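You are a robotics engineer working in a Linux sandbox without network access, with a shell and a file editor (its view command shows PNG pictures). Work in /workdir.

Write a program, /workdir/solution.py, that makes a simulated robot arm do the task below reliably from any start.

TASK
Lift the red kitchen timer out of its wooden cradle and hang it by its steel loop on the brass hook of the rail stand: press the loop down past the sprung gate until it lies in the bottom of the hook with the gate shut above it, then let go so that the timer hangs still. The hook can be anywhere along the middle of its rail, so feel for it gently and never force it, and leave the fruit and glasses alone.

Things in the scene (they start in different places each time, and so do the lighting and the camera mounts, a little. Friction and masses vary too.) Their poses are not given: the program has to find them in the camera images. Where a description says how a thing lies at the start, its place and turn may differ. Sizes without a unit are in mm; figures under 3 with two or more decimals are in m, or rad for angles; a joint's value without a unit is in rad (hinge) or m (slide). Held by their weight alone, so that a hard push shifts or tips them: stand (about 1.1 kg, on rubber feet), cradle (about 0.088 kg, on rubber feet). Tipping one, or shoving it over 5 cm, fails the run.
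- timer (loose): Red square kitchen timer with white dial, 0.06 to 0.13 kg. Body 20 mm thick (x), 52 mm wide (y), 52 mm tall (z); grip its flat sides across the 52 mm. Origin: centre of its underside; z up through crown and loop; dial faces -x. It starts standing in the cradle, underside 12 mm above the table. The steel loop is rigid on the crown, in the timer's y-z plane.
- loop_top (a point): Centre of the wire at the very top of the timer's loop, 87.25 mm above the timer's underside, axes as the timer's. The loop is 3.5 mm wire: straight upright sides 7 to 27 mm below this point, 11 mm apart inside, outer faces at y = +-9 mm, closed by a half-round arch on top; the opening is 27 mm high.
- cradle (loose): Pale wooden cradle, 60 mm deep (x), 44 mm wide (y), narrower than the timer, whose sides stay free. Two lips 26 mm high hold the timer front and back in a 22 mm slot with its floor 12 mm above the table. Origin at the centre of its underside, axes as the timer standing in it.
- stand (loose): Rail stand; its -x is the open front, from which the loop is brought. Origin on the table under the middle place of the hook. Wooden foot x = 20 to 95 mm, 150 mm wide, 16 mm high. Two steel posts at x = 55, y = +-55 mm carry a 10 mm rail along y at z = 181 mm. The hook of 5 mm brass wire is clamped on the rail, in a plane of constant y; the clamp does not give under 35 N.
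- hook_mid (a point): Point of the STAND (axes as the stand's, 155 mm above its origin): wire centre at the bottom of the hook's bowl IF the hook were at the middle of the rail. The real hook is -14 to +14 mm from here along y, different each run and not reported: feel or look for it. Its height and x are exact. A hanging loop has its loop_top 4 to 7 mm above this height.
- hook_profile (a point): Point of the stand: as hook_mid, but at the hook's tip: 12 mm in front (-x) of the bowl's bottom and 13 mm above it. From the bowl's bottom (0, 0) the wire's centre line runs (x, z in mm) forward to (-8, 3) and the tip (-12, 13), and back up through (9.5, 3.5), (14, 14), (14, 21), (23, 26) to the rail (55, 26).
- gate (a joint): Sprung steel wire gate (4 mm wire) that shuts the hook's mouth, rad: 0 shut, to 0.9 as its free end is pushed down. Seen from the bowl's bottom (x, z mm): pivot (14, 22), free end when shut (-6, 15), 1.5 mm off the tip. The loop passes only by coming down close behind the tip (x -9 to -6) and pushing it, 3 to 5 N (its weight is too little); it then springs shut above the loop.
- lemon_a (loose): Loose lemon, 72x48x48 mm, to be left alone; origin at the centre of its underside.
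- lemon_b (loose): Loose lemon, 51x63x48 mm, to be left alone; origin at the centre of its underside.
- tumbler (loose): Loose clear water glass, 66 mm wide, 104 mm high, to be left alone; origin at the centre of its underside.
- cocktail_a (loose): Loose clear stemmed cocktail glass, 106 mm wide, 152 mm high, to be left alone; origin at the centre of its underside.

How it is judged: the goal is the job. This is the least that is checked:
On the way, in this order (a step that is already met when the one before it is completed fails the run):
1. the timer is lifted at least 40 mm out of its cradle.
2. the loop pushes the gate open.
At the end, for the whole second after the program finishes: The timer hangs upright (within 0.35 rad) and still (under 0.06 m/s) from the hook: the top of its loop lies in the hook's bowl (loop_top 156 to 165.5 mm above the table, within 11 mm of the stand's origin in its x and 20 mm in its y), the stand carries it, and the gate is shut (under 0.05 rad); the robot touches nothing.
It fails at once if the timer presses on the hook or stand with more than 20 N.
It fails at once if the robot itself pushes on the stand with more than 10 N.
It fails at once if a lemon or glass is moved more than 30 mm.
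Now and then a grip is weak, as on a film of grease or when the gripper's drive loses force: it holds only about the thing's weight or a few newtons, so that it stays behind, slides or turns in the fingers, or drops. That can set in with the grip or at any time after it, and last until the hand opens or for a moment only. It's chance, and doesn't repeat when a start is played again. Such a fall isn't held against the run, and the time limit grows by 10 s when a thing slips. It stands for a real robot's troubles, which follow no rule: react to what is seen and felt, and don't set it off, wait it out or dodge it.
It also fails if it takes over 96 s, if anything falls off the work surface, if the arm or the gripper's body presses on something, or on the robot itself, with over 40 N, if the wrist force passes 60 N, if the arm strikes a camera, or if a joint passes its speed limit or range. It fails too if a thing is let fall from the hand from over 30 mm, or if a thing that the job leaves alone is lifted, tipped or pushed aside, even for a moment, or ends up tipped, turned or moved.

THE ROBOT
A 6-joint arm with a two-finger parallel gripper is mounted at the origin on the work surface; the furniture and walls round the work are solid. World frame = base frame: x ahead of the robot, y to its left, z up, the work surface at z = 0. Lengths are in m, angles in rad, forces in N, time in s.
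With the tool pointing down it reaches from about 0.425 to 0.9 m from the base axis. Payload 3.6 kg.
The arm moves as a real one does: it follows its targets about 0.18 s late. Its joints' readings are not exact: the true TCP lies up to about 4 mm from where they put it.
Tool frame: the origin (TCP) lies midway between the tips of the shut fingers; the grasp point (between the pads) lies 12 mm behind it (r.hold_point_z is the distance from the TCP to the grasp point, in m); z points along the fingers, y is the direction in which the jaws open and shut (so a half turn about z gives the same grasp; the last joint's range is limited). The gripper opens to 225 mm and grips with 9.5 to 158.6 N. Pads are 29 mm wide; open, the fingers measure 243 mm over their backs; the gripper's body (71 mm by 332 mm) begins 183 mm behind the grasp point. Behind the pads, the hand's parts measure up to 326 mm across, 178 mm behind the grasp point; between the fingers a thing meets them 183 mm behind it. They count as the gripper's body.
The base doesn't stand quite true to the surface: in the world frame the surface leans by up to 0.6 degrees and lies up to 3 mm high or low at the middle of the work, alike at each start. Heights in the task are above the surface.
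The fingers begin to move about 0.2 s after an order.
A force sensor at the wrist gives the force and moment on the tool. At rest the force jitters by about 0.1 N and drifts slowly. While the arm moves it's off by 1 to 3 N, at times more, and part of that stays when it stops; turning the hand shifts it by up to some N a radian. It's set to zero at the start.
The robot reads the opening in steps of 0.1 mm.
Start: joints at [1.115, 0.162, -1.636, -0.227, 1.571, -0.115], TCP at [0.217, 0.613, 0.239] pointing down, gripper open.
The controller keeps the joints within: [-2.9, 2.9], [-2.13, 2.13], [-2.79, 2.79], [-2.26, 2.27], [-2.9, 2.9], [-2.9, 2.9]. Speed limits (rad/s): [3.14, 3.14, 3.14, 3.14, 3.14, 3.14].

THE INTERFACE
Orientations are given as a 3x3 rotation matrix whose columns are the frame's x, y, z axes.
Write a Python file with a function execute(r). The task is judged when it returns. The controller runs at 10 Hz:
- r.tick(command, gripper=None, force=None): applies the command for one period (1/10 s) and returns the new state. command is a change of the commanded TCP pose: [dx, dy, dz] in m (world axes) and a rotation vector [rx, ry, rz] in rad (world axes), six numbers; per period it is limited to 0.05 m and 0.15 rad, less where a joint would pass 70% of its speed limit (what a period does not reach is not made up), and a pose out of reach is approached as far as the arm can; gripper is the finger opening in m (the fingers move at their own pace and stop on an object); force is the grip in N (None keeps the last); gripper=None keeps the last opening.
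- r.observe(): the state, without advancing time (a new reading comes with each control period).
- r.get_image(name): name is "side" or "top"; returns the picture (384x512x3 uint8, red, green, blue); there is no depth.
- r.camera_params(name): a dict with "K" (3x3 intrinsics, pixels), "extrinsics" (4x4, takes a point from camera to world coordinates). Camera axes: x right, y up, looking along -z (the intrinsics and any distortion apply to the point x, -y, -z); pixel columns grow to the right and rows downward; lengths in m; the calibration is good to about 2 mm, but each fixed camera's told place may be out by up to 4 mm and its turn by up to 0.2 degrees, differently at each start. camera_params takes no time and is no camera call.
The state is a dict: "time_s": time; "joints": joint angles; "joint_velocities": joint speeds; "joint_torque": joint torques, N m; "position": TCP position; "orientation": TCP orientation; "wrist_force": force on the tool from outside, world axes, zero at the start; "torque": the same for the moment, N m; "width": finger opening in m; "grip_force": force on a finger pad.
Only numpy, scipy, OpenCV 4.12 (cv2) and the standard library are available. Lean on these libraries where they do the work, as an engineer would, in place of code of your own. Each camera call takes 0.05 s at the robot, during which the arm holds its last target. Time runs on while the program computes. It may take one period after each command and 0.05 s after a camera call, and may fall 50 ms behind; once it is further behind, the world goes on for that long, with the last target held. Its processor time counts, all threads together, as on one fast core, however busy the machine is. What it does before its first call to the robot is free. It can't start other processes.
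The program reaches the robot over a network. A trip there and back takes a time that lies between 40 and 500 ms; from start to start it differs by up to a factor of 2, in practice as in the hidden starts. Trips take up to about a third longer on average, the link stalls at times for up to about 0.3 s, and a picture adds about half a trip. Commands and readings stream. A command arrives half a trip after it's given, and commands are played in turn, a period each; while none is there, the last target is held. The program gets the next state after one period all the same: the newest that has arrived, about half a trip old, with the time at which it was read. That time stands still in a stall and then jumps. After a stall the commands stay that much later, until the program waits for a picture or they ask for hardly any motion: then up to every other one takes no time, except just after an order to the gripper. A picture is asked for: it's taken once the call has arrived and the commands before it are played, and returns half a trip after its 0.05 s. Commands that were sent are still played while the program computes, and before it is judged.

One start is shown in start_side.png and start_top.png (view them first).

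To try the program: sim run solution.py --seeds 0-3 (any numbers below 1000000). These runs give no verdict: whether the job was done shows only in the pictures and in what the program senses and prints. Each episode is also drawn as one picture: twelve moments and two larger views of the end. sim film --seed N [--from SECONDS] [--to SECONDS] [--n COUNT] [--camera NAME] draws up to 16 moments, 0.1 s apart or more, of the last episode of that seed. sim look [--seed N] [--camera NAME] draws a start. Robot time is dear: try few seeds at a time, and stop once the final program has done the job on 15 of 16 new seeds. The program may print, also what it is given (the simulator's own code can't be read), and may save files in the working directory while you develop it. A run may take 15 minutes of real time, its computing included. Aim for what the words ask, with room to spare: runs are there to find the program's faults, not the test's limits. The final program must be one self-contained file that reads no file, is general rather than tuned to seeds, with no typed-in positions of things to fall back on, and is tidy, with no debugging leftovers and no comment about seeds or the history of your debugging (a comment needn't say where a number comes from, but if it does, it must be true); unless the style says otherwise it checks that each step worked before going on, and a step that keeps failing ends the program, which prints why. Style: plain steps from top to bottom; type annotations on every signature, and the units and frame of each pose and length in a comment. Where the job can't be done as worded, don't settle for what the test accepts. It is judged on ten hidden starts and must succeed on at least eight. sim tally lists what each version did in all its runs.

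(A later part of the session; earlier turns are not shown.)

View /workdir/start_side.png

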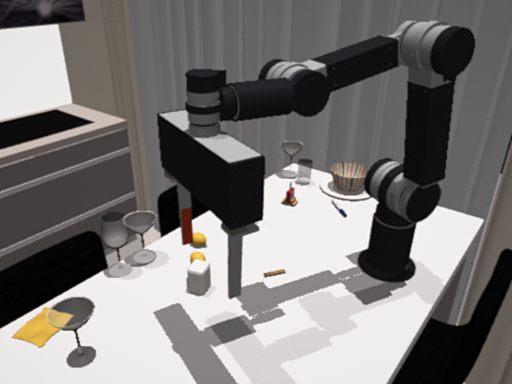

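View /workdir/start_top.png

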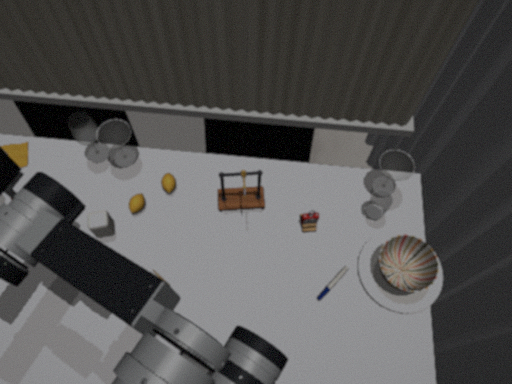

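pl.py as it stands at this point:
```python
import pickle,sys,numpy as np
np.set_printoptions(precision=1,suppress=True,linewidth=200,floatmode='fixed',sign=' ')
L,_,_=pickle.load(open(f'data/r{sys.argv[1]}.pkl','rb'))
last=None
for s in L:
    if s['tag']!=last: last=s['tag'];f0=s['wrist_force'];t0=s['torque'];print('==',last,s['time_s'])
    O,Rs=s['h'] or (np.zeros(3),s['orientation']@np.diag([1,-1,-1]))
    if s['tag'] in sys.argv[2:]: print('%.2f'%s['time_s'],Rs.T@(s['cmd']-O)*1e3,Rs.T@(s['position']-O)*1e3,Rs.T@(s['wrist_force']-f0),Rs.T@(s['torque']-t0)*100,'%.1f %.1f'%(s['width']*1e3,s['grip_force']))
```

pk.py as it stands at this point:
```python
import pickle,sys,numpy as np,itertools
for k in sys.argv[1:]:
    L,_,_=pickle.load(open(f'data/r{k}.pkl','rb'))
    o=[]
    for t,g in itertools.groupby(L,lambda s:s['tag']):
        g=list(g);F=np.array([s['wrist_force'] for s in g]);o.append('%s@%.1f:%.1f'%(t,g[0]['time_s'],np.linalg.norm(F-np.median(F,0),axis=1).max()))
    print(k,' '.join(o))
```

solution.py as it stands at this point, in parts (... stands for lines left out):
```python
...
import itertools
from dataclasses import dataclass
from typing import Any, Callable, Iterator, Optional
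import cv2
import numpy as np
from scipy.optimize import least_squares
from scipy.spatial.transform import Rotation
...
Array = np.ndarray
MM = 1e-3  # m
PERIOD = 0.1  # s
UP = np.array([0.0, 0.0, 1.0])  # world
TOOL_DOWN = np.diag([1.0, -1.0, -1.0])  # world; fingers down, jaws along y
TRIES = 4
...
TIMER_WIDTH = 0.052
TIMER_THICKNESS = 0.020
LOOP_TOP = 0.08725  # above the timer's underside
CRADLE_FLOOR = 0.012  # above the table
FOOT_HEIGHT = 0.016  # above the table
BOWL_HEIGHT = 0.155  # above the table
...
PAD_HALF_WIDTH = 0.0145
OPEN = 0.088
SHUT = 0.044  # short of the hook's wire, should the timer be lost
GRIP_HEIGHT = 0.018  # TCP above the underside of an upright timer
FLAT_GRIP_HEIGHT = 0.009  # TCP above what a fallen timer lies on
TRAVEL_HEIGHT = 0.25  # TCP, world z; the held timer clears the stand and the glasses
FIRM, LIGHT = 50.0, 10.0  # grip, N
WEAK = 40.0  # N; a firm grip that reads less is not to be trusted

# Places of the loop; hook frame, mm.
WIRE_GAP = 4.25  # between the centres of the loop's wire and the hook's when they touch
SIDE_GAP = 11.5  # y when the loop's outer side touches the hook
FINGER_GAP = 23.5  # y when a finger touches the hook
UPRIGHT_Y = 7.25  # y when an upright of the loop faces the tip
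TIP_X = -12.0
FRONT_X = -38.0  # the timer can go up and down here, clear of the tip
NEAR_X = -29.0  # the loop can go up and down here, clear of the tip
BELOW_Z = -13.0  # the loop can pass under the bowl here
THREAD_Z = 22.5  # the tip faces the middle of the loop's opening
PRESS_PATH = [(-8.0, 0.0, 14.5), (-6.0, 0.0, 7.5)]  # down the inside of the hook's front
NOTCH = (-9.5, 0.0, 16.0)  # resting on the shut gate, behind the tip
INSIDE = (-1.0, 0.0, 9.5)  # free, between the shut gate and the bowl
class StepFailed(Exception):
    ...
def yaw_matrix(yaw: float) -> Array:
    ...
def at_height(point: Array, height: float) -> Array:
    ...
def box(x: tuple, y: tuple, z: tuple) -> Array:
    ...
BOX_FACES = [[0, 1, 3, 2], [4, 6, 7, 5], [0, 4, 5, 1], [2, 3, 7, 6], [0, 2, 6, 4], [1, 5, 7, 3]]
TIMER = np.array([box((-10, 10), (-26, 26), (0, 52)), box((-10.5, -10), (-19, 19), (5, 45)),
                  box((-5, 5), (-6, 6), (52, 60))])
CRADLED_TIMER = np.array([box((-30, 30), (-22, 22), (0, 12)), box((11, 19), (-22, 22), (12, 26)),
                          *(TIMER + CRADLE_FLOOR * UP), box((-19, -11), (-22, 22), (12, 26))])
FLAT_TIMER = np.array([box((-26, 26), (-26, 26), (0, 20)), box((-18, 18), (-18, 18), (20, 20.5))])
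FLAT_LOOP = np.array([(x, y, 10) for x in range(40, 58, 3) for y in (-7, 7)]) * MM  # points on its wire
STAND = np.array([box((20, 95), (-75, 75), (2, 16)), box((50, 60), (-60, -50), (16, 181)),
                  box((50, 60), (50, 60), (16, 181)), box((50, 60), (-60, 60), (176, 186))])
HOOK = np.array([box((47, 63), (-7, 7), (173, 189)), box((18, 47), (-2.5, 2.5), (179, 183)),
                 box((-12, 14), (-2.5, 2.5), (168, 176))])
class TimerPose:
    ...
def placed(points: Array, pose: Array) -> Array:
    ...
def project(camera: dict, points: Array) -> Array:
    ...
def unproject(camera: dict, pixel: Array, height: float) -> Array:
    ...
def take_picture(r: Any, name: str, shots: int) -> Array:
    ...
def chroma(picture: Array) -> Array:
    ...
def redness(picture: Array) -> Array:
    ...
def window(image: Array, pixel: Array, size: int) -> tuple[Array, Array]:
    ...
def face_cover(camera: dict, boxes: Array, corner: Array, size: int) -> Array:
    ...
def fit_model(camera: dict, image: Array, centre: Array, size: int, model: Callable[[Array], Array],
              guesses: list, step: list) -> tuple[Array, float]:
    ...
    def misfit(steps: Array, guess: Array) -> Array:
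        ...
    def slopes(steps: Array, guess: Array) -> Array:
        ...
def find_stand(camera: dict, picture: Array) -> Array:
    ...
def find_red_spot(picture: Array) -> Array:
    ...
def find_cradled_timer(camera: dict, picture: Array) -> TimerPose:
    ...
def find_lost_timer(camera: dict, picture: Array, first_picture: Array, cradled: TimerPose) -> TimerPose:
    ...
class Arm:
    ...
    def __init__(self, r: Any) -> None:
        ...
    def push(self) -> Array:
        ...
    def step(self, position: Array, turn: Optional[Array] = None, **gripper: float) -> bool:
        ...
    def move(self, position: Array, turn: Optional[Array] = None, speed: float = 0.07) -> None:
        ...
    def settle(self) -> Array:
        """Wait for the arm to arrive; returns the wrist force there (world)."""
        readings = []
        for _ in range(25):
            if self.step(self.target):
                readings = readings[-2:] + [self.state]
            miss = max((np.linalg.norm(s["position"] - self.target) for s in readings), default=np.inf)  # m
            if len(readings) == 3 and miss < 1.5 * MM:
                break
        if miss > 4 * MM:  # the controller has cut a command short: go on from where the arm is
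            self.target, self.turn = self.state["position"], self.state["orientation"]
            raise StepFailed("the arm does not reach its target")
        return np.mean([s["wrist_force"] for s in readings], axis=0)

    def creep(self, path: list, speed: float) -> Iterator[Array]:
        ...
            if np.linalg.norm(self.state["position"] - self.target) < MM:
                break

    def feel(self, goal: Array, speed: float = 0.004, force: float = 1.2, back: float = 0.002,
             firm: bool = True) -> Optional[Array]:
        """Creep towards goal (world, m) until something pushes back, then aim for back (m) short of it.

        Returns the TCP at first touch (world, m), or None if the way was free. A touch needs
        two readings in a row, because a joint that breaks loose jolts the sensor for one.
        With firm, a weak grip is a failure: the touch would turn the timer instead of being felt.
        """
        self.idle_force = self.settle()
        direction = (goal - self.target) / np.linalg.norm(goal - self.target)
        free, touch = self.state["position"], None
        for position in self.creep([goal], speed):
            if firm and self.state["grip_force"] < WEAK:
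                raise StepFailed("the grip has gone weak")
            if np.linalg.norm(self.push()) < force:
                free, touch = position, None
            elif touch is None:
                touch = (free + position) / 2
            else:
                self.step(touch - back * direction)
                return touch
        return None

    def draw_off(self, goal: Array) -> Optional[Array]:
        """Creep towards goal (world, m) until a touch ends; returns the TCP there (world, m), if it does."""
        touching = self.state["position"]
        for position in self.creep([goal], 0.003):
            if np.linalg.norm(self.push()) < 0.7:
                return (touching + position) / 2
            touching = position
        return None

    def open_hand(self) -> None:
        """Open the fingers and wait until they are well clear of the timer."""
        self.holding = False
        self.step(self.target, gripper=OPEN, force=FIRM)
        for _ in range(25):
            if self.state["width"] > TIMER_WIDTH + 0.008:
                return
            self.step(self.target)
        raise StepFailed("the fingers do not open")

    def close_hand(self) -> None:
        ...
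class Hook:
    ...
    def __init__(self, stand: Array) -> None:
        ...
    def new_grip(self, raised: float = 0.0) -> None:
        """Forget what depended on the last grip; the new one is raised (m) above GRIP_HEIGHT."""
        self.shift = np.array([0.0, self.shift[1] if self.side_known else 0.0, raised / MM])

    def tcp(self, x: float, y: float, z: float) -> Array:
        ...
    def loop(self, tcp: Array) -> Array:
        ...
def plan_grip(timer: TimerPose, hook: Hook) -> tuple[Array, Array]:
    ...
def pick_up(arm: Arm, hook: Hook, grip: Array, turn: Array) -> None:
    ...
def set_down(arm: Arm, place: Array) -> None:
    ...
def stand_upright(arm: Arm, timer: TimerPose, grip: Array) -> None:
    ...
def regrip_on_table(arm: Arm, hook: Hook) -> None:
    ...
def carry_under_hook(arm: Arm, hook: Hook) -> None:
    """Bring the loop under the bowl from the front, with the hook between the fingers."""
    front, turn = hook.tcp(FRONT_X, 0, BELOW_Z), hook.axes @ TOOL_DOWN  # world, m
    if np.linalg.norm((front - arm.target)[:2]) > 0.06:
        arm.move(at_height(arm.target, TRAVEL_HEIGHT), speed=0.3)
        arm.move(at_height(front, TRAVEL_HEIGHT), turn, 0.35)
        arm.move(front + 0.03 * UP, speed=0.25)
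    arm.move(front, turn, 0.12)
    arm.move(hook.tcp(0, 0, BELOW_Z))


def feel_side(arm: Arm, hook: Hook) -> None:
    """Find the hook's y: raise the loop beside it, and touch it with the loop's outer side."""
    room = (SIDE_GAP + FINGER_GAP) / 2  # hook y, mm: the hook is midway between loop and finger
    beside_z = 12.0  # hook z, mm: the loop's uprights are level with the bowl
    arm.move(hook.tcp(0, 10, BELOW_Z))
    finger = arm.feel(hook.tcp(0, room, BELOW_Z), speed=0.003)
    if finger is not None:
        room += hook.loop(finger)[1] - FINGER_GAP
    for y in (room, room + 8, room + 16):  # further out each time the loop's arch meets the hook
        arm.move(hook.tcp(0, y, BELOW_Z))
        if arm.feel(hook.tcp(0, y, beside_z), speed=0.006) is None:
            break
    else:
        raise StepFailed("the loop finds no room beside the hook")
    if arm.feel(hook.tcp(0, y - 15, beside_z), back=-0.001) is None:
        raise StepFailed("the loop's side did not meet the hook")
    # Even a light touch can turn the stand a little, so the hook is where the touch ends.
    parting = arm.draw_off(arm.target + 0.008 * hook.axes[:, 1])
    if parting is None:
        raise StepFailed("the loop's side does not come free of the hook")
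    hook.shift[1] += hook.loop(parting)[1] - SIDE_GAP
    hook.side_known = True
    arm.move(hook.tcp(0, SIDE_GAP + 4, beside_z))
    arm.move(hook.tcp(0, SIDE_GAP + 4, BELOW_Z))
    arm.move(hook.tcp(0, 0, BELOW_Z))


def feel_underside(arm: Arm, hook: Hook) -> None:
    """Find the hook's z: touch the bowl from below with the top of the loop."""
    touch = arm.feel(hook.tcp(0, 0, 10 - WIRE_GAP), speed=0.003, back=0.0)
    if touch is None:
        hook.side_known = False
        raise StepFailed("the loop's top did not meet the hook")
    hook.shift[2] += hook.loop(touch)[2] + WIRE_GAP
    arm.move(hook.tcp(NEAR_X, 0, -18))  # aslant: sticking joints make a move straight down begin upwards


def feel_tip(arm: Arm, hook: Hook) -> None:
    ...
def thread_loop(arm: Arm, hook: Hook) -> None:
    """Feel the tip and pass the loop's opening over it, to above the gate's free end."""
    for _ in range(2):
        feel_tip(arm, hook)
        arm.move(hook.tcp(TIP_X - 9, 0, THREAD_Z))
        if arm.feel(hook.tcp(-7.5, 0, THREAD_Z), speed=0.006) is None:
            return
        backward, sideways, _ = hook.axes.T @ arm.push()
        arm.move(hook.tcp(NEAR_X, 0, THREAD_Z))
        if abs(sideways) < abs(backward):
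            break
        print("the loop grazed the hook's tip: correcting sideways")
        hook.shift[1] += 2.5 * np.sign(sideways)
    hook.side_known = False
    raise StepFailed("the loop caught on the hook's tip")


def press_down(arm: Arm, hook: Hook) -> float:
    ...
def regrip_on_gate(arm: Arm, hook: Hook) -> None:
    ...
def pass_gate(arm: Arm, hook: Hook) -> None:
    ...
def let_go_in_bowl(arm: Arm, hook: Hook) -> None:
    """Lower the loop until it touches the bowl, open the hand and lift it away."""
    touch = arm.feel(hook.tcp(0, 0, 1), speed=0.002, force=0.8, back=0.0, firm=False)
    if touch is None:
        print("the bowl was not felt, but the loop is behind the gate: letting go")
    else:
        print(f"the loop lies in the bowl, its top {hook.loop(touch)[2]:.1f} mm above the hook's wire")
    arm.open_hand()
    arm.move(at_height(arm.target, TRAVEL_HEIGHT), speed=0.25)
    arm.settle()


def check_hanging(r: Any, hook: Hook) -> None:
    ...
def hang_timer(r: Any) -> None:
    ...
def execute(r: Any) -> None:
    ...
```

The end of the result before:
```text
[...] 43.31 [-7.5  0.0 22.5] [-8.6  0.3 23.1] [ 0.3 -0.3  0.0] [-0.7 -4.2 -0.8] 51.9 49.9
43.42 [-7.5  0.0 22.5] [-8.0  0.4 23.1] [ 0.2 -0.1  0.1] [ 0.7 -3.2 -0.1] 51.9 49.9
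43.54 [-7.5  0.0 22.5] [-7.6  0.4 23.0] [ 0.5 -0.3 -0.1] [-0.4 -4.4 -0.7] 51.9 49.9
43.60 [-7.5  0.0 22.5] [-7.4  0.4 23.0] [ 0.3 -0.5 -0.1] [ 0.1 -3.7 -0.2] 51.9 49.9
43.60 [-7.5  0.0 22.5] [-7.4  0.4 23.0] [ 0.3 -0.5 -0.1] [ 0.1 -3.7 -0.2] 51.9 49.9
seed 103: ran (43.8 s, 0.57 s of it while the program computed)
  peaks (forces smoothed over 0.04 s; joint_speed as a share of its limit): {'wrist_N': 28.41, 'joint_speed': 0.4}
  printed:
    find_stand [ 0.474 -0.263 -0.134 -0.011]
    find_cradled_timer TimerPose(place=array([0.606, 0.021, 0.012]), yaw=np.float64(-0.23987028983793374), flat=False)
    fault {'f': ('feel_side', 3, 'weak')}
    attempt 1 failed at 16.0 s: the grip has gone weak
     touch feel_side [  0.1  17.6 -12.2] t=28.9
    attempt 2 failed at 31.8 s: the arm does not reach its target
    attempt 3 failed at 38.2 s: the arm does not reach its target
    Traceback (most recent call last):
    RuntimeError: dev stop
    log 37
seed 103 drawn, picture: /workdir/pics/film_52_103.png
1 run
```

```bash
cd /workdir; python3 pl.py 37 regrip_on_table carry_under_hook feel_side | awk '$1>17 && $1<38.5 && NR%2==0'
```

```text
17.08 [-38.0  10.3 -13.0] [-16.9  11.5 -12.5] [-0.3  0.2  0.0] [-0.3  0.1  0.1] 52.0 14.9
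17.34 [-38.0  10.3 -27.8] [-29.7  10.7 -12.5] [-0.0 -0.3 -0.2] [ 0.7  4.1 -0.0] 52.0 14.9
17.56 [-38.0  10.3 -32.8] [-36.1  10.6 -12.5] [-0.4  0.1  0.6] [ 0.4  6.7 -0.6] 52.0 14.9
17.75 [-38.0  10.3 -34.3] [-36.1   9.6 -15.2] [ 0.5 -0.3  2.2] [-0.8 -1.6 -0.5] 52.0 14.9
17.91 [-38.0  10.3 -38.5] [-37.2  10.2 -26.0] [-0.7  0.6 -1.4] [ 1.7  3.8 -0.2] 52.1 9.9
18.12 [-38.0  10.3 -44.8] [-37.7  10.5 -31.6] [-0.3 -0.1 -0.0] [ 0.8  0.3 -0.5] 52.1 9.9
18.15 [-38.0  10.3 -52.1] [-37.7  10.5 -31.9] [-0.1 -0.2  0.2] [ 0.2  0.9  0.0] 52.1 9.9
18.56 [-38.0  10.3 -59.0] [-38.0  10.6 -39.8] [ 0.3 -0.3  0.2] [ 0.2  1.4 -0.0] 52.1 9.9
18.73 [-38.0  10.3 -64.4] [-37.8  10.5 -42.9] [-0.5 -0.0  0.8] [ 0.0  0.3 -0.6] 52.1 9.9
18.94 [-38.0  10.3 -67.4] [-37.9  10.6 -49.7] [-0.3 -0.3  0.1] [ 0.6  1.0 -0.6] 52.1 9.9
19.14 [-38.0  10.3 -67.8] [-37.9  10.6 -56.6] [ 0.4 -0.3 -0.0] [ 0.3  0.0  0.2] 52.1 9.9
19.34 [-38.0  10.3 -67.8] [-37.9  10.6 -62.4] [ 0.2  0.6 -0.0] [ 0.3 -0.0 -0.3] 52.1 9.9
19.55 [-38.0  10.3 -67.8] [-37.9  10.6 -66.0] [-0.2  0.1  0.2] [ 4.9 -0.7 -0.6] 51.8 49.8
19.75 [-38.0  10.3 -67.8] [-37.9  10.6 -67.0] [-0.0 -0.3  0.8] [-2.2  5.2 -0.5] 52.7 0.0
19.93 [-38.0  10.3 -67.8] [-37.8  10.5 -67.1] [-0.1 -0.2  0.8] [-0.7  2.4  0.9] 74.1 0.0
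20.14 [-38.0  10.3 -67.8] [-37.9  10.6 -67.2] [ 0.1  0.0  0.7] [-0.1  0.5 -0.4] 87.7 0.0
20.32 [-38.0  10.3 -67.8] [-37.9  10.6 -67.2] [ 0.3 -0.0  1.0] [-0.7 -0.2 -0.3] 88.0 0.0
20.54 [-38.0  10.3 -67.8] [-37.9  10.6 -67.2] [-0.0 -0.0  0.9] [ 0.0 -0.4  0.2] 88.0 0.0
20.76 [-38.0  10.3 -67.8] [-37.9  10.6 -67.2] [ 0.2  0.1  0.9] [ 0.9 -2.6 -1.0] 87.0 0.0
20.95 [-38.0  10.3 -67.8] [-37.9  10.6 -67.2] [ 0.4  0.4  0.9] [ 1.3 -2.4 -0.5] 64.6 0.0
21.14 [-38.0  10.3 -67.8] [-37.9  10.6 -67.2] [ 0.2 -0.5  2.1] [-9.0 -2.1 -0.6] 51.8 49.9
21.35 [-38.0  10.3 -67.8] [-37.9  10.6 -67.2] [ 0.1 -0.5  2.1] [-8.0 -3.0 -0.8] 51.8 49.9
21.62 [-38.0   9.3 -62.5] [-37.9  10.6 -67.2] [-0.4 -0.1  0.1] [-0.7 -0.7  0.2] 51.8 49.9
21.85 [-38.0   6.7 -48.8] [-37.9  10.6 -67.2] [-0.4 -0.2 -0.2] [-0.5 -0.1 -0.0] 51.8 49.9
22.05 [-38.0   3.6 -31.9] [-39.9  11.3 -67.2] [ 0.8  0.4  0.6] [-23.6 -35.5   0.8] 51.8 49.9
22.25 [-38.0   1.0 -18.2] [-40.4   9.6 -56.3] [-1.9  0.7 -2.3] [ 6.1 -0.9 -0.3] 51.8 49.9
22.38 [-38.0   0.0 -13.0] [-39.1   7.0 -45.7] [-0.5  0.6 -2.3] [ 5.3 -0.8 -0.1] 51.8 49.9
22.63 [-35.0   0.0 -13.0] [-38.7   3.1 -25.6] [-0.4 -0.2 -1.9] [ 7.4  3.7 -0.4] 51.8 49.9
22.86 [-26.9   0.0 -13.0] [-38.0   0.9 -14.9] [-0.8  0.2 -1.7] [ 5.8  3.6  0.1] 51.8 49.9
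23.00 [-16.3  -0.0 -13.0] [-37.1   0.3 -13.1] [-0.8  0.7 -2.4] [ 10.6   5.0   0.4] 51.8 49.9
23.26 [ -6.6   0.0 -13.0] [-29.4  -2.0  -9.7] [-1.0  0.0 -2.3] [ 7.0  7.8 -0.4] 51.8 49.9
23.44 [ -0.8  -0.0 -13.0] [-21.4  -0.7 -11.3] [-0.8  0.0 -2.3] [ 9.0  5.6 -0.1] 51.8 49.9
23.73 [ -0.0   3.5 -13.0] [ -7.4   0.3 -12.3] [ 0.5 -0.1  0.2] [-0.4 -0.5 -0.2] 51.8 49.9
23.94 [ -0.0   9.0 -13.0] [ -1.5   0.4 -12.4] [ 0.1 -0.0  0.1] [-1.5 -0.2 -1.4] 51.8 49.9
24.14 [ -0.0  10.0 -13.0] [  0.1   2.0 -12.5] [ 0.2 -0.4  0.0] [-3.4  5.1 -0.7] 51.8 49.9
24.31 [ -0.0  10.0 -13.0] [  1.4   5.2 -12.5] [-0.2  0.1 -0.2] [-0.8  4.5 -1.4] 51.8 49.9
24.49 [ -0.0  10.0 -13.0] [  1.9   8.4 -12.8] [-0.1  0.2 -0.1] [ 2.4  1.4 -0.9] 51.8 49.9
24.74 [ -0.0  10.0 -13.0] [  0.2  10.3 -13.0] [-0.2  0.1  0.1] [-0.4  3.2  0.1] 51.8 49.9
24.93 [  0.0  10.3 -13.0] [ -0.1  10.5 -12.8] [ 0.3  0.1  0.1] [-1.0  2.7 -0.8] 51.8 49.9
25.10 [  0.0  10.9 -13.0] [ -0.2  10.6 -12.8] [ 0.1 -0.2  0.1] [-1.3  3.2 -0.1] 51.8 49.9
25.35 [ -0.0  11.5 -13.0] [ -0.3  10.8 -12.8] [ 0.1 -0.5  0.2] [-1.7  2.8 -0.8] 51.8 49.9
25.52 [  0.0  12.1 -13.0] [ -0.4  11.2 -12.8] [ 0.0 -0.1  0.2] [-1.9  2.7 -0.2] 51.8 49.9
25.72 [  0.0  12.7 -13.0] [  0.0  11.5 -12.6] [ 0.1 -0.2  0.2] [-0.8  2.2  0.1] 51.8 49.9
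25.91 [ -0.0  13.3 -13.0] [  0.1  12.1 -12.5] [ 0.1 -0.2  0.1] [-0.8  2.7 -1.3] 51.8 49.9
26.10 [ -0.0  13.9 -13.0] [  0.1  12.6 -12.5] [-0.1  0.1  0.0] [-0.3  3.8 -0.2] 51.8 49.9
26.35 [ -0.0  14.5 -13.0] [  0.2  13.4 -12.5] [ 0.2 -0.0 -0.0] [-0.4  3.3 -0.7] 51.8 49.9
26.48 [ -0.0  15.1 -13.0] [  0.2  13.8 -12.5] [ 0.1 -0.2 -0.1] [-0.5  3.4  0.2] 51.8 49.9
26.73 [ -0.0  15.7 -13.0] [  0.2  14.5 -12.5] [ 0.1 -0.0  0.1] [-1.0  4.0 -0.5] 51.8 49.9
26.92 [ -0.0  16.3 -13.0] [  0.2  15.1 -12.5] [ 0.1 -0.1 -0.0] [-0.7  3.1 -1.3] 51.8 49.9
27.15 [ -0.0  16.9 -13.0] [  0.2  15.8 -12.5] [ 0.1 -0.1 -0.0] [ 0.1  3.3 -0.9] 51.8 49.9
27.35 [ -0.0  17.5 -13.0] [  0.0  16.1 -12.5] [ 0.3  0.1 -0.2] [-0.7  3.7 -0.2] 51.8 49.9
27.54 [ -0.0  17.5 -13.0] [  0.0  16.7 -12.5] [-0.2 -0.1 -0.2] [ 0.9  2.4 -0.6] 51.8 49.9
27.76 [ -0.0  17.5 -13.0] [  0.0  17.3 -12.4] [ 0.1 -1.9 -0.6] [-46.6   5.1  -1.6] 51.8 49.9
27.95 [ -0.0  17.5 -13.0] [  0.0  17.4 -12.4] [ 0.1 -3.3 -1.2] [-85.9   1.0  -3.1] 51.8 49.9
28.14 [ -0.0  17.5 -13.0] [  0.0  17.5 -12.4] [ 0.2 -3.3 -1.0] [-89.2   4.7  -3.0] 51.8 49.9
28.33 [ -0.0  17.5 -11.8] [  0.0  17.6 -12.4] [ 0.0 -3.5 -0.6] [-90.6   8.4  -4.3] 51.8 49.9
28.54 [ -0.0  17.5 -10.6] [  0.0  17.6 -12.4] [ 0.1 -3.6 -0.9] [-91.2   9.3  -3.3] 51.8 49.9
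28.70 [-0.0 17.5 -9.4] [  0.2  17.6 -12.1] [-0.3 -2.3 -2.6] [-56.2  16.7  -3.2] 51.8 49.9
28.95 [  0.1  17.6 -14.2] [  0.2  17.6 -10.9] [ 2.0 -3.0 -1.2] [-68.3 -50.7   3.2] 51.8 49.9
29.15 [  0.1  21.6 -13.6] [ -1.7  18.6 -11.1] [ 2.3 -3.3  1.2] [-98.5 -58.1   4.4] 51.8 49.9
29.35 [  0.0  25.5 -13.0] [ -1.7  18.7 -10.6] [-0.0 -1.3 -1.2] [-31.5   2.9  -0.6] 51.8 49.9
29.56 [  0.0  25.5 -13.0] [ 1.9 18.6 -9.2] [-2.4 -3.6  0.4] [-97.1  85.2 -11.2] 51.8 49.9
29.75 [  0.0  25.5 -13.0] [ 2.7 21.9 -9.8] [-2.3 -6.8  7.5] [-209.3   72.5  -14.2] 51.8 49.9
29.88 [  0.0  25.5 -13.0] [  2.7  23.1 -10.1] [-2.2 -7.3  8.3] [-228.9   57.8  -12.7] 51.8 49.9
30.15 [  0.0  25.5 -13.0] [  2.8  23.7 -10.2] [-1.7 -7.6  8.2] [-231.4   51.3  -12.5] 51.8 49.9
30.34 [  0.0  25.5 -13.0] [  2.8  23.7 -10.2] [-2.0 -7.5  8.0] [-233.4   51.7  -12.4] 51.8 49.9
30.53 [  0.0  25.5 -13.0] [  2.8  23.7 -10.2] [-1.9 -7.7  8.0] [-233.5   51.1  -12.7] 51.8 49.9
30.75 [  0.0  25.5 -13.0] [  2.8  23.7 -10.2] [-1.7 -7.6  8.1] [-233.6   52.2  -12.7] 51.8 49.9
30.94 [  0.0  25.5 -13.0] [  2.8  23.7 -10.2] [-2.1 -7.8  8.0] [-233.3   52.3  -12.8] 51.8 49.9
31.13 [  0.0  25.5 -13.0] [  2.8  23.7 -10.2] [-1.8 -7.9  8.1] [-233.0   51.1  -12.9] 51.8 49.9
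31.34 [  0.0  25.5 -13.0] [  2.8  23.7 -10.2] [-2.1 -7.5  8.1] [-233.5   51.4  -12.6] 51.8 49.9
31.53 [  0.0  25.5 -13.0] [  2.8  23.7 -10.2] [-2.0 -7.7  8.2] [-233.6   51.4  -12.7] 51.8 49.9
31.74 [  0.0  25.5 -13.0] [  2.8  23.7 -10.2] [-2.0 -7.7  8.2] [-233.1   51.8  -12.4] 51.8 49.9
32.06 [ -2.7  25.5 -13.0] [  2.8  23.7 -10.2] [-0.1  0.0 -0.1] [ 0.5  0.4  0.5] 51.8 49.9
32.25 [-10.2  25.5 -13.0] [  2.8  23.7 -10.2] [-0.0  0.2 -0.3] [ 0.5 -0.5  0.1] 51.8 49.9
32.42 [-20.4  25.5 -13.0] [  2.0  24.1 -10.9] [ 3.2  0.8 -1.3] [ 30.9 -80.6   9.7] 51.8 49.9
32.63 [-30.6  25.5 -13.0] [ -2.5  26.5 -12.9] [ 4.1  3.3 -2.7] [  79.5 -103.7   12.7] 51.8 49.9
32.83 [-38.0  25.5 -13.0] [-11.4  27.7 -13.8] [ 4.6  6.4 -8.8] [ 174.0 -110.2   17.3] 51.8 49.9
33.00 [-40.8  25.5 -13.0] [-21.7  27.1 -13.6] [ 2.4  7.7 -8.0] [233.7 -48.1  12.6] 51.8 49.9
33.24 [-40.8  25.5 -24.3] [-33.1  25.9 -12.7] [ 1.4  8.3 -8.2] [233.6 -45.7  13.5] 51.8 49.9
33.44 [-40.8  25.5 -35.6] [-38.8  25.7 -12.5] [ 1.6  7.5 -7.9] [234.1 -44.0  13.0] 51.8 49.9
33.64 [-40.8  25.5 -35.9] [-39.3  24.9 -13.7] [ 1.8  7.2 -5.8] [234.4 -49.4  12.7] 51.8 49.9
33.83 [-40.8  25.5 -38.9] [-40.0  25.2 -26.3] [ 1.5  8.7 -9.1] [240.0 -49.4  12.7] 52.0 10.0
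34.06 [-40.8  25.5 -44.3] [-40.6  25.6 -34.0] [ 2.6  7.6 -8.3] [233.4 -48.5  12.0] 52.0 10.0
34.25 [-40.8  25.5 -51.2] [-40.6  25.6 -36.3] [ 2.0  7.8 -7.9] [233.1 -49.1  12.4] 52.0 10.0
34.45 [-40.8  25.5 -58.5] [-40.5  25.9 -40.5] [ 2.4  7.9 -7.8] [233.4 -49.0  12.8] 52.0 10.0
34.62 [-40.8  25.5 -64.8] [-40.6  25.9 -45.8] [ 2.2  7.8 -8.1] [233.3 -49.9  12.8] 52.0 10.0
34.84 [-40.8  25.5 -69.0] [-40.6  25.9 -53.4] [ 2.4  7.4 -7.6] [233.3 -49.2  12.6] 52.0 10.0
35.02 [-40.8  25.5 -70.6] [-40.6  25.9 -59.7] [ 1.8  7.6 -8.7] [233.5 -49.3  12.8] 52.0 10.0
35.26 [-40.8  25.5 -70.6] [-40.6  25.9 -66.1] [ 2.3  7.6 -8.6] [233.1 -49.6  12.3] 52.0 10.0
35.46 [-40.8  25.5 -70.6] [-38.5  24.7 -67.2] [-2.1 10.3 16.7] [ 380.9   88.4   15.3] 51.8 50.0
35.66 [-40.8  25.5 -70.6] [-38.7  24.8 -68.3] [ 1.0  7.1 -7.7] [229.8 -34.2  12.3] 55.5 0.0
35.84 [-40.8  25.5 -70.6] [-39.8  25.5 -69.5] [ 1.7  7.3 -7.5] [231.4 -47.3  12.8] 78.5 0.0
36.06 [-40.8  25.5 -70.6] [-39.8  25.5 -69.5] [ 2.0  7.8 -7.3] [232.8 -48.5  12.5] 87.9 0.0
36.26 [-40.8  25.5 -70.6] [-39.8  25.5 -69.5] [ 2.0  7.5 -7.4] [233.1 -48.5  12.9] 88.0 0.0
36.45 [-40.8  25.5 -70.6] [-40.2  25.7 -69.8] [ 2.0  7.7 -7.5] [233.3 -50.1  12.8] 88.0 0.0
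36.66 [-40.8  25.5 -70.6] [-40.5  25.9 -70.0] [ 2.1  7.5 -7.5] [233.0 -50.0  12.6] 88.0 0.0
36.81 [-40.8  25.5 -70.6] [-40.6  25.9 -70.1] [ 2.0  7.8 -7.5] [233.5 -49.0  12.6] 88.0 0.0
37.03 [-40.8  25.5 -70.6] [-40.6  26.0 -70.1] [ 2.1  7.6 -7.4] [232.9 -49.2  12.2] 88.0 0.0
37.25 [-40.8  25.5 -70.6] [-40.7  26.0 -70.1] [ 2.0  7.8 -7.4] [233.4 -49.0  12.2] 88.0 0.0
37.43 [-40.8  25.5 -70.6] [-40.7  26.0 -70.1] [ 2.0  7.7 -7.6] [233.4 -49.3  12.1] 88.0 0.0
37.58 [-40.8  25.5 -70.6] [-40.7  26.0 -70.1] [ 2.1  7.6 -7.6] [234.2 -49.0  12.7] 88.0 0.0
37.85 [-40.8  25.5 -70.6] [-40.7  26.0 -70.1] [ 2.0  7.6 -7.5] [232.9 -49.9  12.3] 88.0 0.0
38.06 [-40.8  25.5 -70.6] [-40.7  26.0 -70.1] [ 2.1  7.8 -7.5] [232.8 -49.2  12.8] 88.0 0.0
38.24 [-40.8  25.5 -70.6] [-40.7  26.0 -70.1] [ 2.2  7.7 -7.6] [233.0 -49.4  12.8] 88.0 0.0
38.38 [-40.8  25.5 -57.1] [-40.7  26.0 -70.1] [ 1.9  7.7 -7.5] [233.2 -50.0  12.7] 88.0 0.0
```

```bash
cd /workdir; python3 - <<'E'
import pickle,numpy as np,glob
np.set_printoptions(precision=1,suppress=True)
n=0;sp=[]
for f in sorted(glob.glob('data/r*.pkl')):
    L=pickle.load(open(f,'rb'))[0];L=[s for a,s in zip(L,L[1:]) if s['time_s']>a['time_s']]
    F=np.array([s['wrist_force'] for s in L]);T=np.array([s['time_s'] for s in L]);C=np.array([s['cmd'] for s in L])
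    for i in range(8,len(L)-6):
        if np.linalg.norm(np.diff(C[i-8:i+3],axis=0),axis=1).max()>0.00065 or L[i]['grip_force']<40: continue
        a=np.median(F[i-5:i],0);b=np.median(F[i+3:i+6],0)
        if np.linalg.norm(a-b)>.5: continue
        n+=1;d=F[i:i+2]-a;m=np.linalg.norm(d,axis=1)
        if m[0]>1.2: sp.append((round(m[0],1),round(m[1],1),round(T[i+1]-T[i],2),round(d[0]@d[1],1),L[i]['tag']))
print(n,len(sp),'max',max(s[0] for s in sp));print(*sorted(sp,key=lambda s:-s[1])[:10],sep='\n')
print('gaps<0.05:',np.mean(np.diff(T)<.05))
E
```

```text
5082 38 max 3.0
(np.float64(1.5), np.float64(3.0), np.float64(0.1), np.float64(4.5), 'press')
(np.float64(1.8), np.float64(2.3), np.float64(0.13), np.float64(-4.1), 'x')
(np.float64(1.3), np.float64(1.4), np.float64(0.11), np.float64(-0.6), 'y')
(np.float64(3.0), np.float64(0.9), np.float64(0.1), np.float64(2.3), 'press')
(np.float64(1.7), np.float64(0.8), np.float64(0.08), np.float64(0.9), 'feel_side')
(np.float64(2.5), np.float64(0.7), np.float64(0.11), np.float64(1.3), 'thread_loop')
(np.float64(1.8), np.float64(0.6), np.float64(0.12), np.float64(-0.4), 'press')
(np.float64(1.7), np.float64(0.6), np.float64(0.09), np.float64(-1.0), 'feel_side')
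(np.float64(1.7), np.float64(0.5), np.float64(0.13), np.float64(0.1), 'press')
(np.float64(1.4), np.float64(0.5), np.float64(0.06), np.float64(-0.4), 'bowl')
gaps<0.05: 0.03233830845771144
```

```bash
cd /workdir; python3 - <<'E'
s=open('solution.py').read()
def rep(a,b):
    global s
    assert s.count(a)==1,a
    s=s.replace(a,b)
def between(a,b,new):
    global s
    i=s.index(a);j=s.index(b,i);s=s[:i]+new+s[j:]
rep('if miss > 4 * MM:','if miss > 7 * MM:')
rep('np.mean([s["wrist_force"] for s in readings], axis=0)','np.median([s["wrist_force"] for s in readings], axis=0)')
between('        Returns the TCP at first touch','    def open_hand','''        Returns the TCP at first touch (world, m), or None if the way was free. A touch needs two
        like readings some time apart, because a joint that breaks loose makes the sensor ring.
        With firm, a weak grip is a failure: the touch would turn the timer instead of being felt.
        """
        self.idle_force = self.settle()
        direction = (goal - self.target) / np.linalg.norm(goal - self.target)
        before = touch = self.state["position"]
        first_push, first_time = np.zeros(3), 0.0
        for position in self.creep([goal], speed):
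            if firm and self.state["grip_force"] < WEAK:
                raise StepFailed("the grip has gone weak")
            push = self.push() if np.linalg.norm(self.push()) > force else np.zeros(3)
            if push @ first_push < 0.7 * force ** 2:
                touch, first_push, first_time = (before + position) / 2, push, self.state["time_s"]
            elif self.state["time_s"] - first_time > 0.7 * PERIOD:
                self.step(touch - back * direction)
                return touch
            before = position
        return None

    def draw_off(self, goal: Array) -> Optional[Array]:
        """Creep towards goal (world, m) until nothing pushes that way; returns the TCP there (world, m), if so."""
        direction = (goal - self.target) / np.linalg.norm(goal - self.target)
        before = self.state["position"]
        for position in self.creep([goal], 0.003):
            if self.push() @ direction < 0.8:
                return (before + position) / 2
            before = position
        return None

''')
rep('self.step(self.target, gripper=OPEN, force=FIRM)','self.step(self.target, gripper=OPEN)')
rep('''        self.shift = np.array([0.0, self.shift[1] if self.side_known else 0.0, raised / MM])''','''        self.shift = np.array([0.0, self.shift[1], raised / MM])''')
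rep('''FINGER_GAP = 23.5  # y when a finger touches the hook
''','')
between('    room = (SIDE_GAP','    if arm.feel(hook.tcp(0, y - 15','''    # The hook has room between loop and finger for y from 11.5 to 23.5; it is safer to err towards the loop.
    y, stride, beside_z = 14.5, 7.0, 12.0  # hook frame, mm; at beside_z the uprights are level with the bowl
    idle_force = arm.settle()
    arm.move(hook.tcp(0, y, BELOW_Z), speed=0.03)
    if (arm.settle() - idle_force) @ hook.axes[:, 1] < -1.0:  # a finger is against the hook
        y -= stride
        arm.move(hook.tcp(0, y, BELOW_Z))
    for _ in range(3):
        arch = arm.feel(hook.tcp(0, y, beside_z), speed=0.006)
        if arch is None:
            break
        y += stride
        arm.move(hook.tcp(0, y, hook.loop(arch)[2] - 3))
    else:
        raise StepFailed("the loop finds no room beside the hook")
''')
between('    for _ in range(2):\n        feel_tip','    hook.side_known = False\n    raise StepFailed("the loop caught','''    for first_try in (True, False):
        feel_tip(arm, hook)
        arm.move(hook.tcp(TIP_X - 9, 0, THREAD_Z))
        if arm.feel(hook.tcp(-7.5, 0, THREAD_Z), speed=0.006) is None:
            return
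        push = hook.axes.T @ arm.push()  # stand's axes
        arm.move(hook.tcp(NEAR_X, 0, THREAD_Z))
        if not first_try or np.argmax(np.abs(push)) != 1:
            break
        print("the loop grazed the hook's tip: correcting sideways")
        hook.shift[1] += 2.5 * np.sign(push[1])
''')
rep('''speed=0.25)
    arm.settle()


def check''','''speed=0.25)


def check''')
open('solution.py','w').write(s)
E
(cat solution.py wrap.py) > dev.py; sim run dev.py --seeds 0,3,103,105; python3 pk.py 38 39 40 41
```

```text
seed 0: ran (59.55 s, 0.49 s of it while the program computed)
  peaks (forces smoothed over 0.04 s; joint_speed as a share of its limit): {'wrist_N': 9.49, 'joint_speed': 0.25}
  printed:
    find_stand [ 0.499  0.033 -0.087  0.012]
    find_cradled_timer TimerPose(place=array([ 0.66 , -0.058,  0.012]), yaw=np.float64(-0.010455650977879483), flat=False)
     touch feel_side [ 0.1 14.6  3.9] t=20.3
     touch feel_side [ 0.3 14.9 12.6] t=26.7
     parted [-1.2 -0.7 -0.7]
     touch feel_underside [ 0.   0.4 -3.6] t=33.8
     touch feel_tip [-18.4   7.6  27.4] t=40.2
    shift [-2.115  1.795  0.516]
    press_down 3.475513126831539
    the gate gave way at 3.5 N and shut again
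     touch let_go_in_bowl [-0.1  0.3  4. ] t=55.7
    the loop lies in the bowl, its top 4.0 mm above the hook's wire
    the timer hangs on the hook, behind the gate
    log 40
seed 3: ran (58.05 s, 0.57 s of it while the program computed)
  peaks (forces smoothed over 0.04 s; joint_speed as a share of its limit): {'wrist_N': 9.03, 'joint_speed': 0.28}
  printed:
    find_stand [ 0.423  0.141 -0.205 -0.002]
    find_cradled_timer TimerPose(place=array([ 0.552, -0.091,  0.012]), yaw=np.float64(0.08181118339188787), flat=False)
     touch feel_side [-0.  14.9  1.5] t=20.3
     touch feel_side [ 0.3 16.4 12.7] t=26.6
     parted [-1.4 -0.8 -0.6]
     touch feel_underside [-0.1  0.4 -2.1] t=34.2
     touch feel_tip [-22.5   7.4  27.4] t=39.6
    shift [-6.283  2.623  0.94 ]
    press_down 3.264898479484434
    the gate gave way at 3.3 N and shut again
     touch let_go_in_bowl [-0.2  0.2  4.7] t=54.2
    the loop lies in the bowl, its top 4.7 mm above the hook's wire
    the timer hangs on the hook, behind the gate
    log 39
seed 103: ran (58.22 s, 0.53 s of it while the program computed)
  peaks (forces smoothed over 0.04 s; joint_speed as a share of its limit): {'wrist_N': 8.5, 'joint_speed': 0.25}
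  printed:
    find_stand [ 0.474 -0.263 -0.134 -0.011]
    find_cradled_timer TimerPose(place=array([0.606, 0.021, 0.012]), yaw=np.float64(-0.23987028983793374), flat=False)
     touch feel_side [ 0.1  5.1 12.4] t=25.4
     parted [-0.3 -1.  -0.1]
     touch feel_underside [ 0.   0.3 -6.3] t=31.6
     touch feel_tip [-14.7   7.6  27.5] t=38.9
    shift [ 1.589 -8.199 -2.088]
    press_down 3.0294873116130576
    the gate gave way at 3.0 N and shut again
     touch let_go_in_bowl [-0.1  0.2  3.9] t=54.2
    the loop lies in the bowl, its top 3.9 mm above the hook's wire
    the timer hangs on the hook, behind the gate
    log 41
seed 105: ran (55.14 s, 0.38 s of it while the program computed)
  peaks (forces smoothed over 0.04 s; joint_speed as a share of its limit): {'wrist_N': 7.36, 'joint_speed': 0.23}
  printed:
    find_stand [ 0.482 -0.122  0.015 -0.011]
    find_cradled_timer TimerPose(place=array([0.537, 0.226, 0.012]), yaw=np.float64(0.075466577110466), flat=False)
     touch feel_side [ 0.1  8.4 12.5] t=23.0
     parted [-0.2 -0.8 -0.2]
     touch feel_underside [ 0.1  0.3 -5.9] t=29.1
     touch feel_tip [-12.    7.6  27.4] t=36.8
    shift [ 4.204 -4.87  -2.231]
    press_down 3.282066763940709
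    the gate gave way at 3.3 N and shut again
     touch let_go_in_bowl [-0.1  0.2  4.1] t=51.5
    the loop lies in the bowl, its top 4.1 mm above the hook's wire
    the timer hangs on the hook, behind the gate
    log 38
seed 0 drawn, picture: /workdir/pics/film_56_0.png
seed 3 drawn, picture: /workdir/pics/film_56_3.png
seed 103 drawn, picture: /workdir/pics/film_56_103.png
seed 105 drawn, picture: /workdir/pics/film_56_105.png
4 run
38 pick_up@1.0:6.5 carry_under_hook@7.4:3.7 feel_side@13.4:4.1 feel_underside@25.5:4.5 feel_tip@30.2:3.1 press_down@41.4:3.2 let_go_in_bowl@47.6:8.1
39 pick_up@1.4:4.3 carry_under_hook@9.0:2.9 feel_side@14.8:3.9 feel_underside@29.3:7.9 feel_tip@35.3:3.1 press_down@44.3:3.2 let_go_in_bowl@50.6:8.7
40 pick_up@1.3:8.5 carry_under_hook@8.9:4.0 feel_side@14.3:4.7 feel_underside@29.3:9.5 feel_tip@34.9:3.1 press_down@45.2:3.1 let_go_in_bowl@51.7:9.2
41 pick_up@1.4:6.5 carry_under_hook@8.8:2.7 feel_side@14.7:4.0 feel_underside@28.0:6.4 feel_tip@32.7:3.0 press_down@43.6:2.9 let_go_in_bowl@50.1:9.1
```

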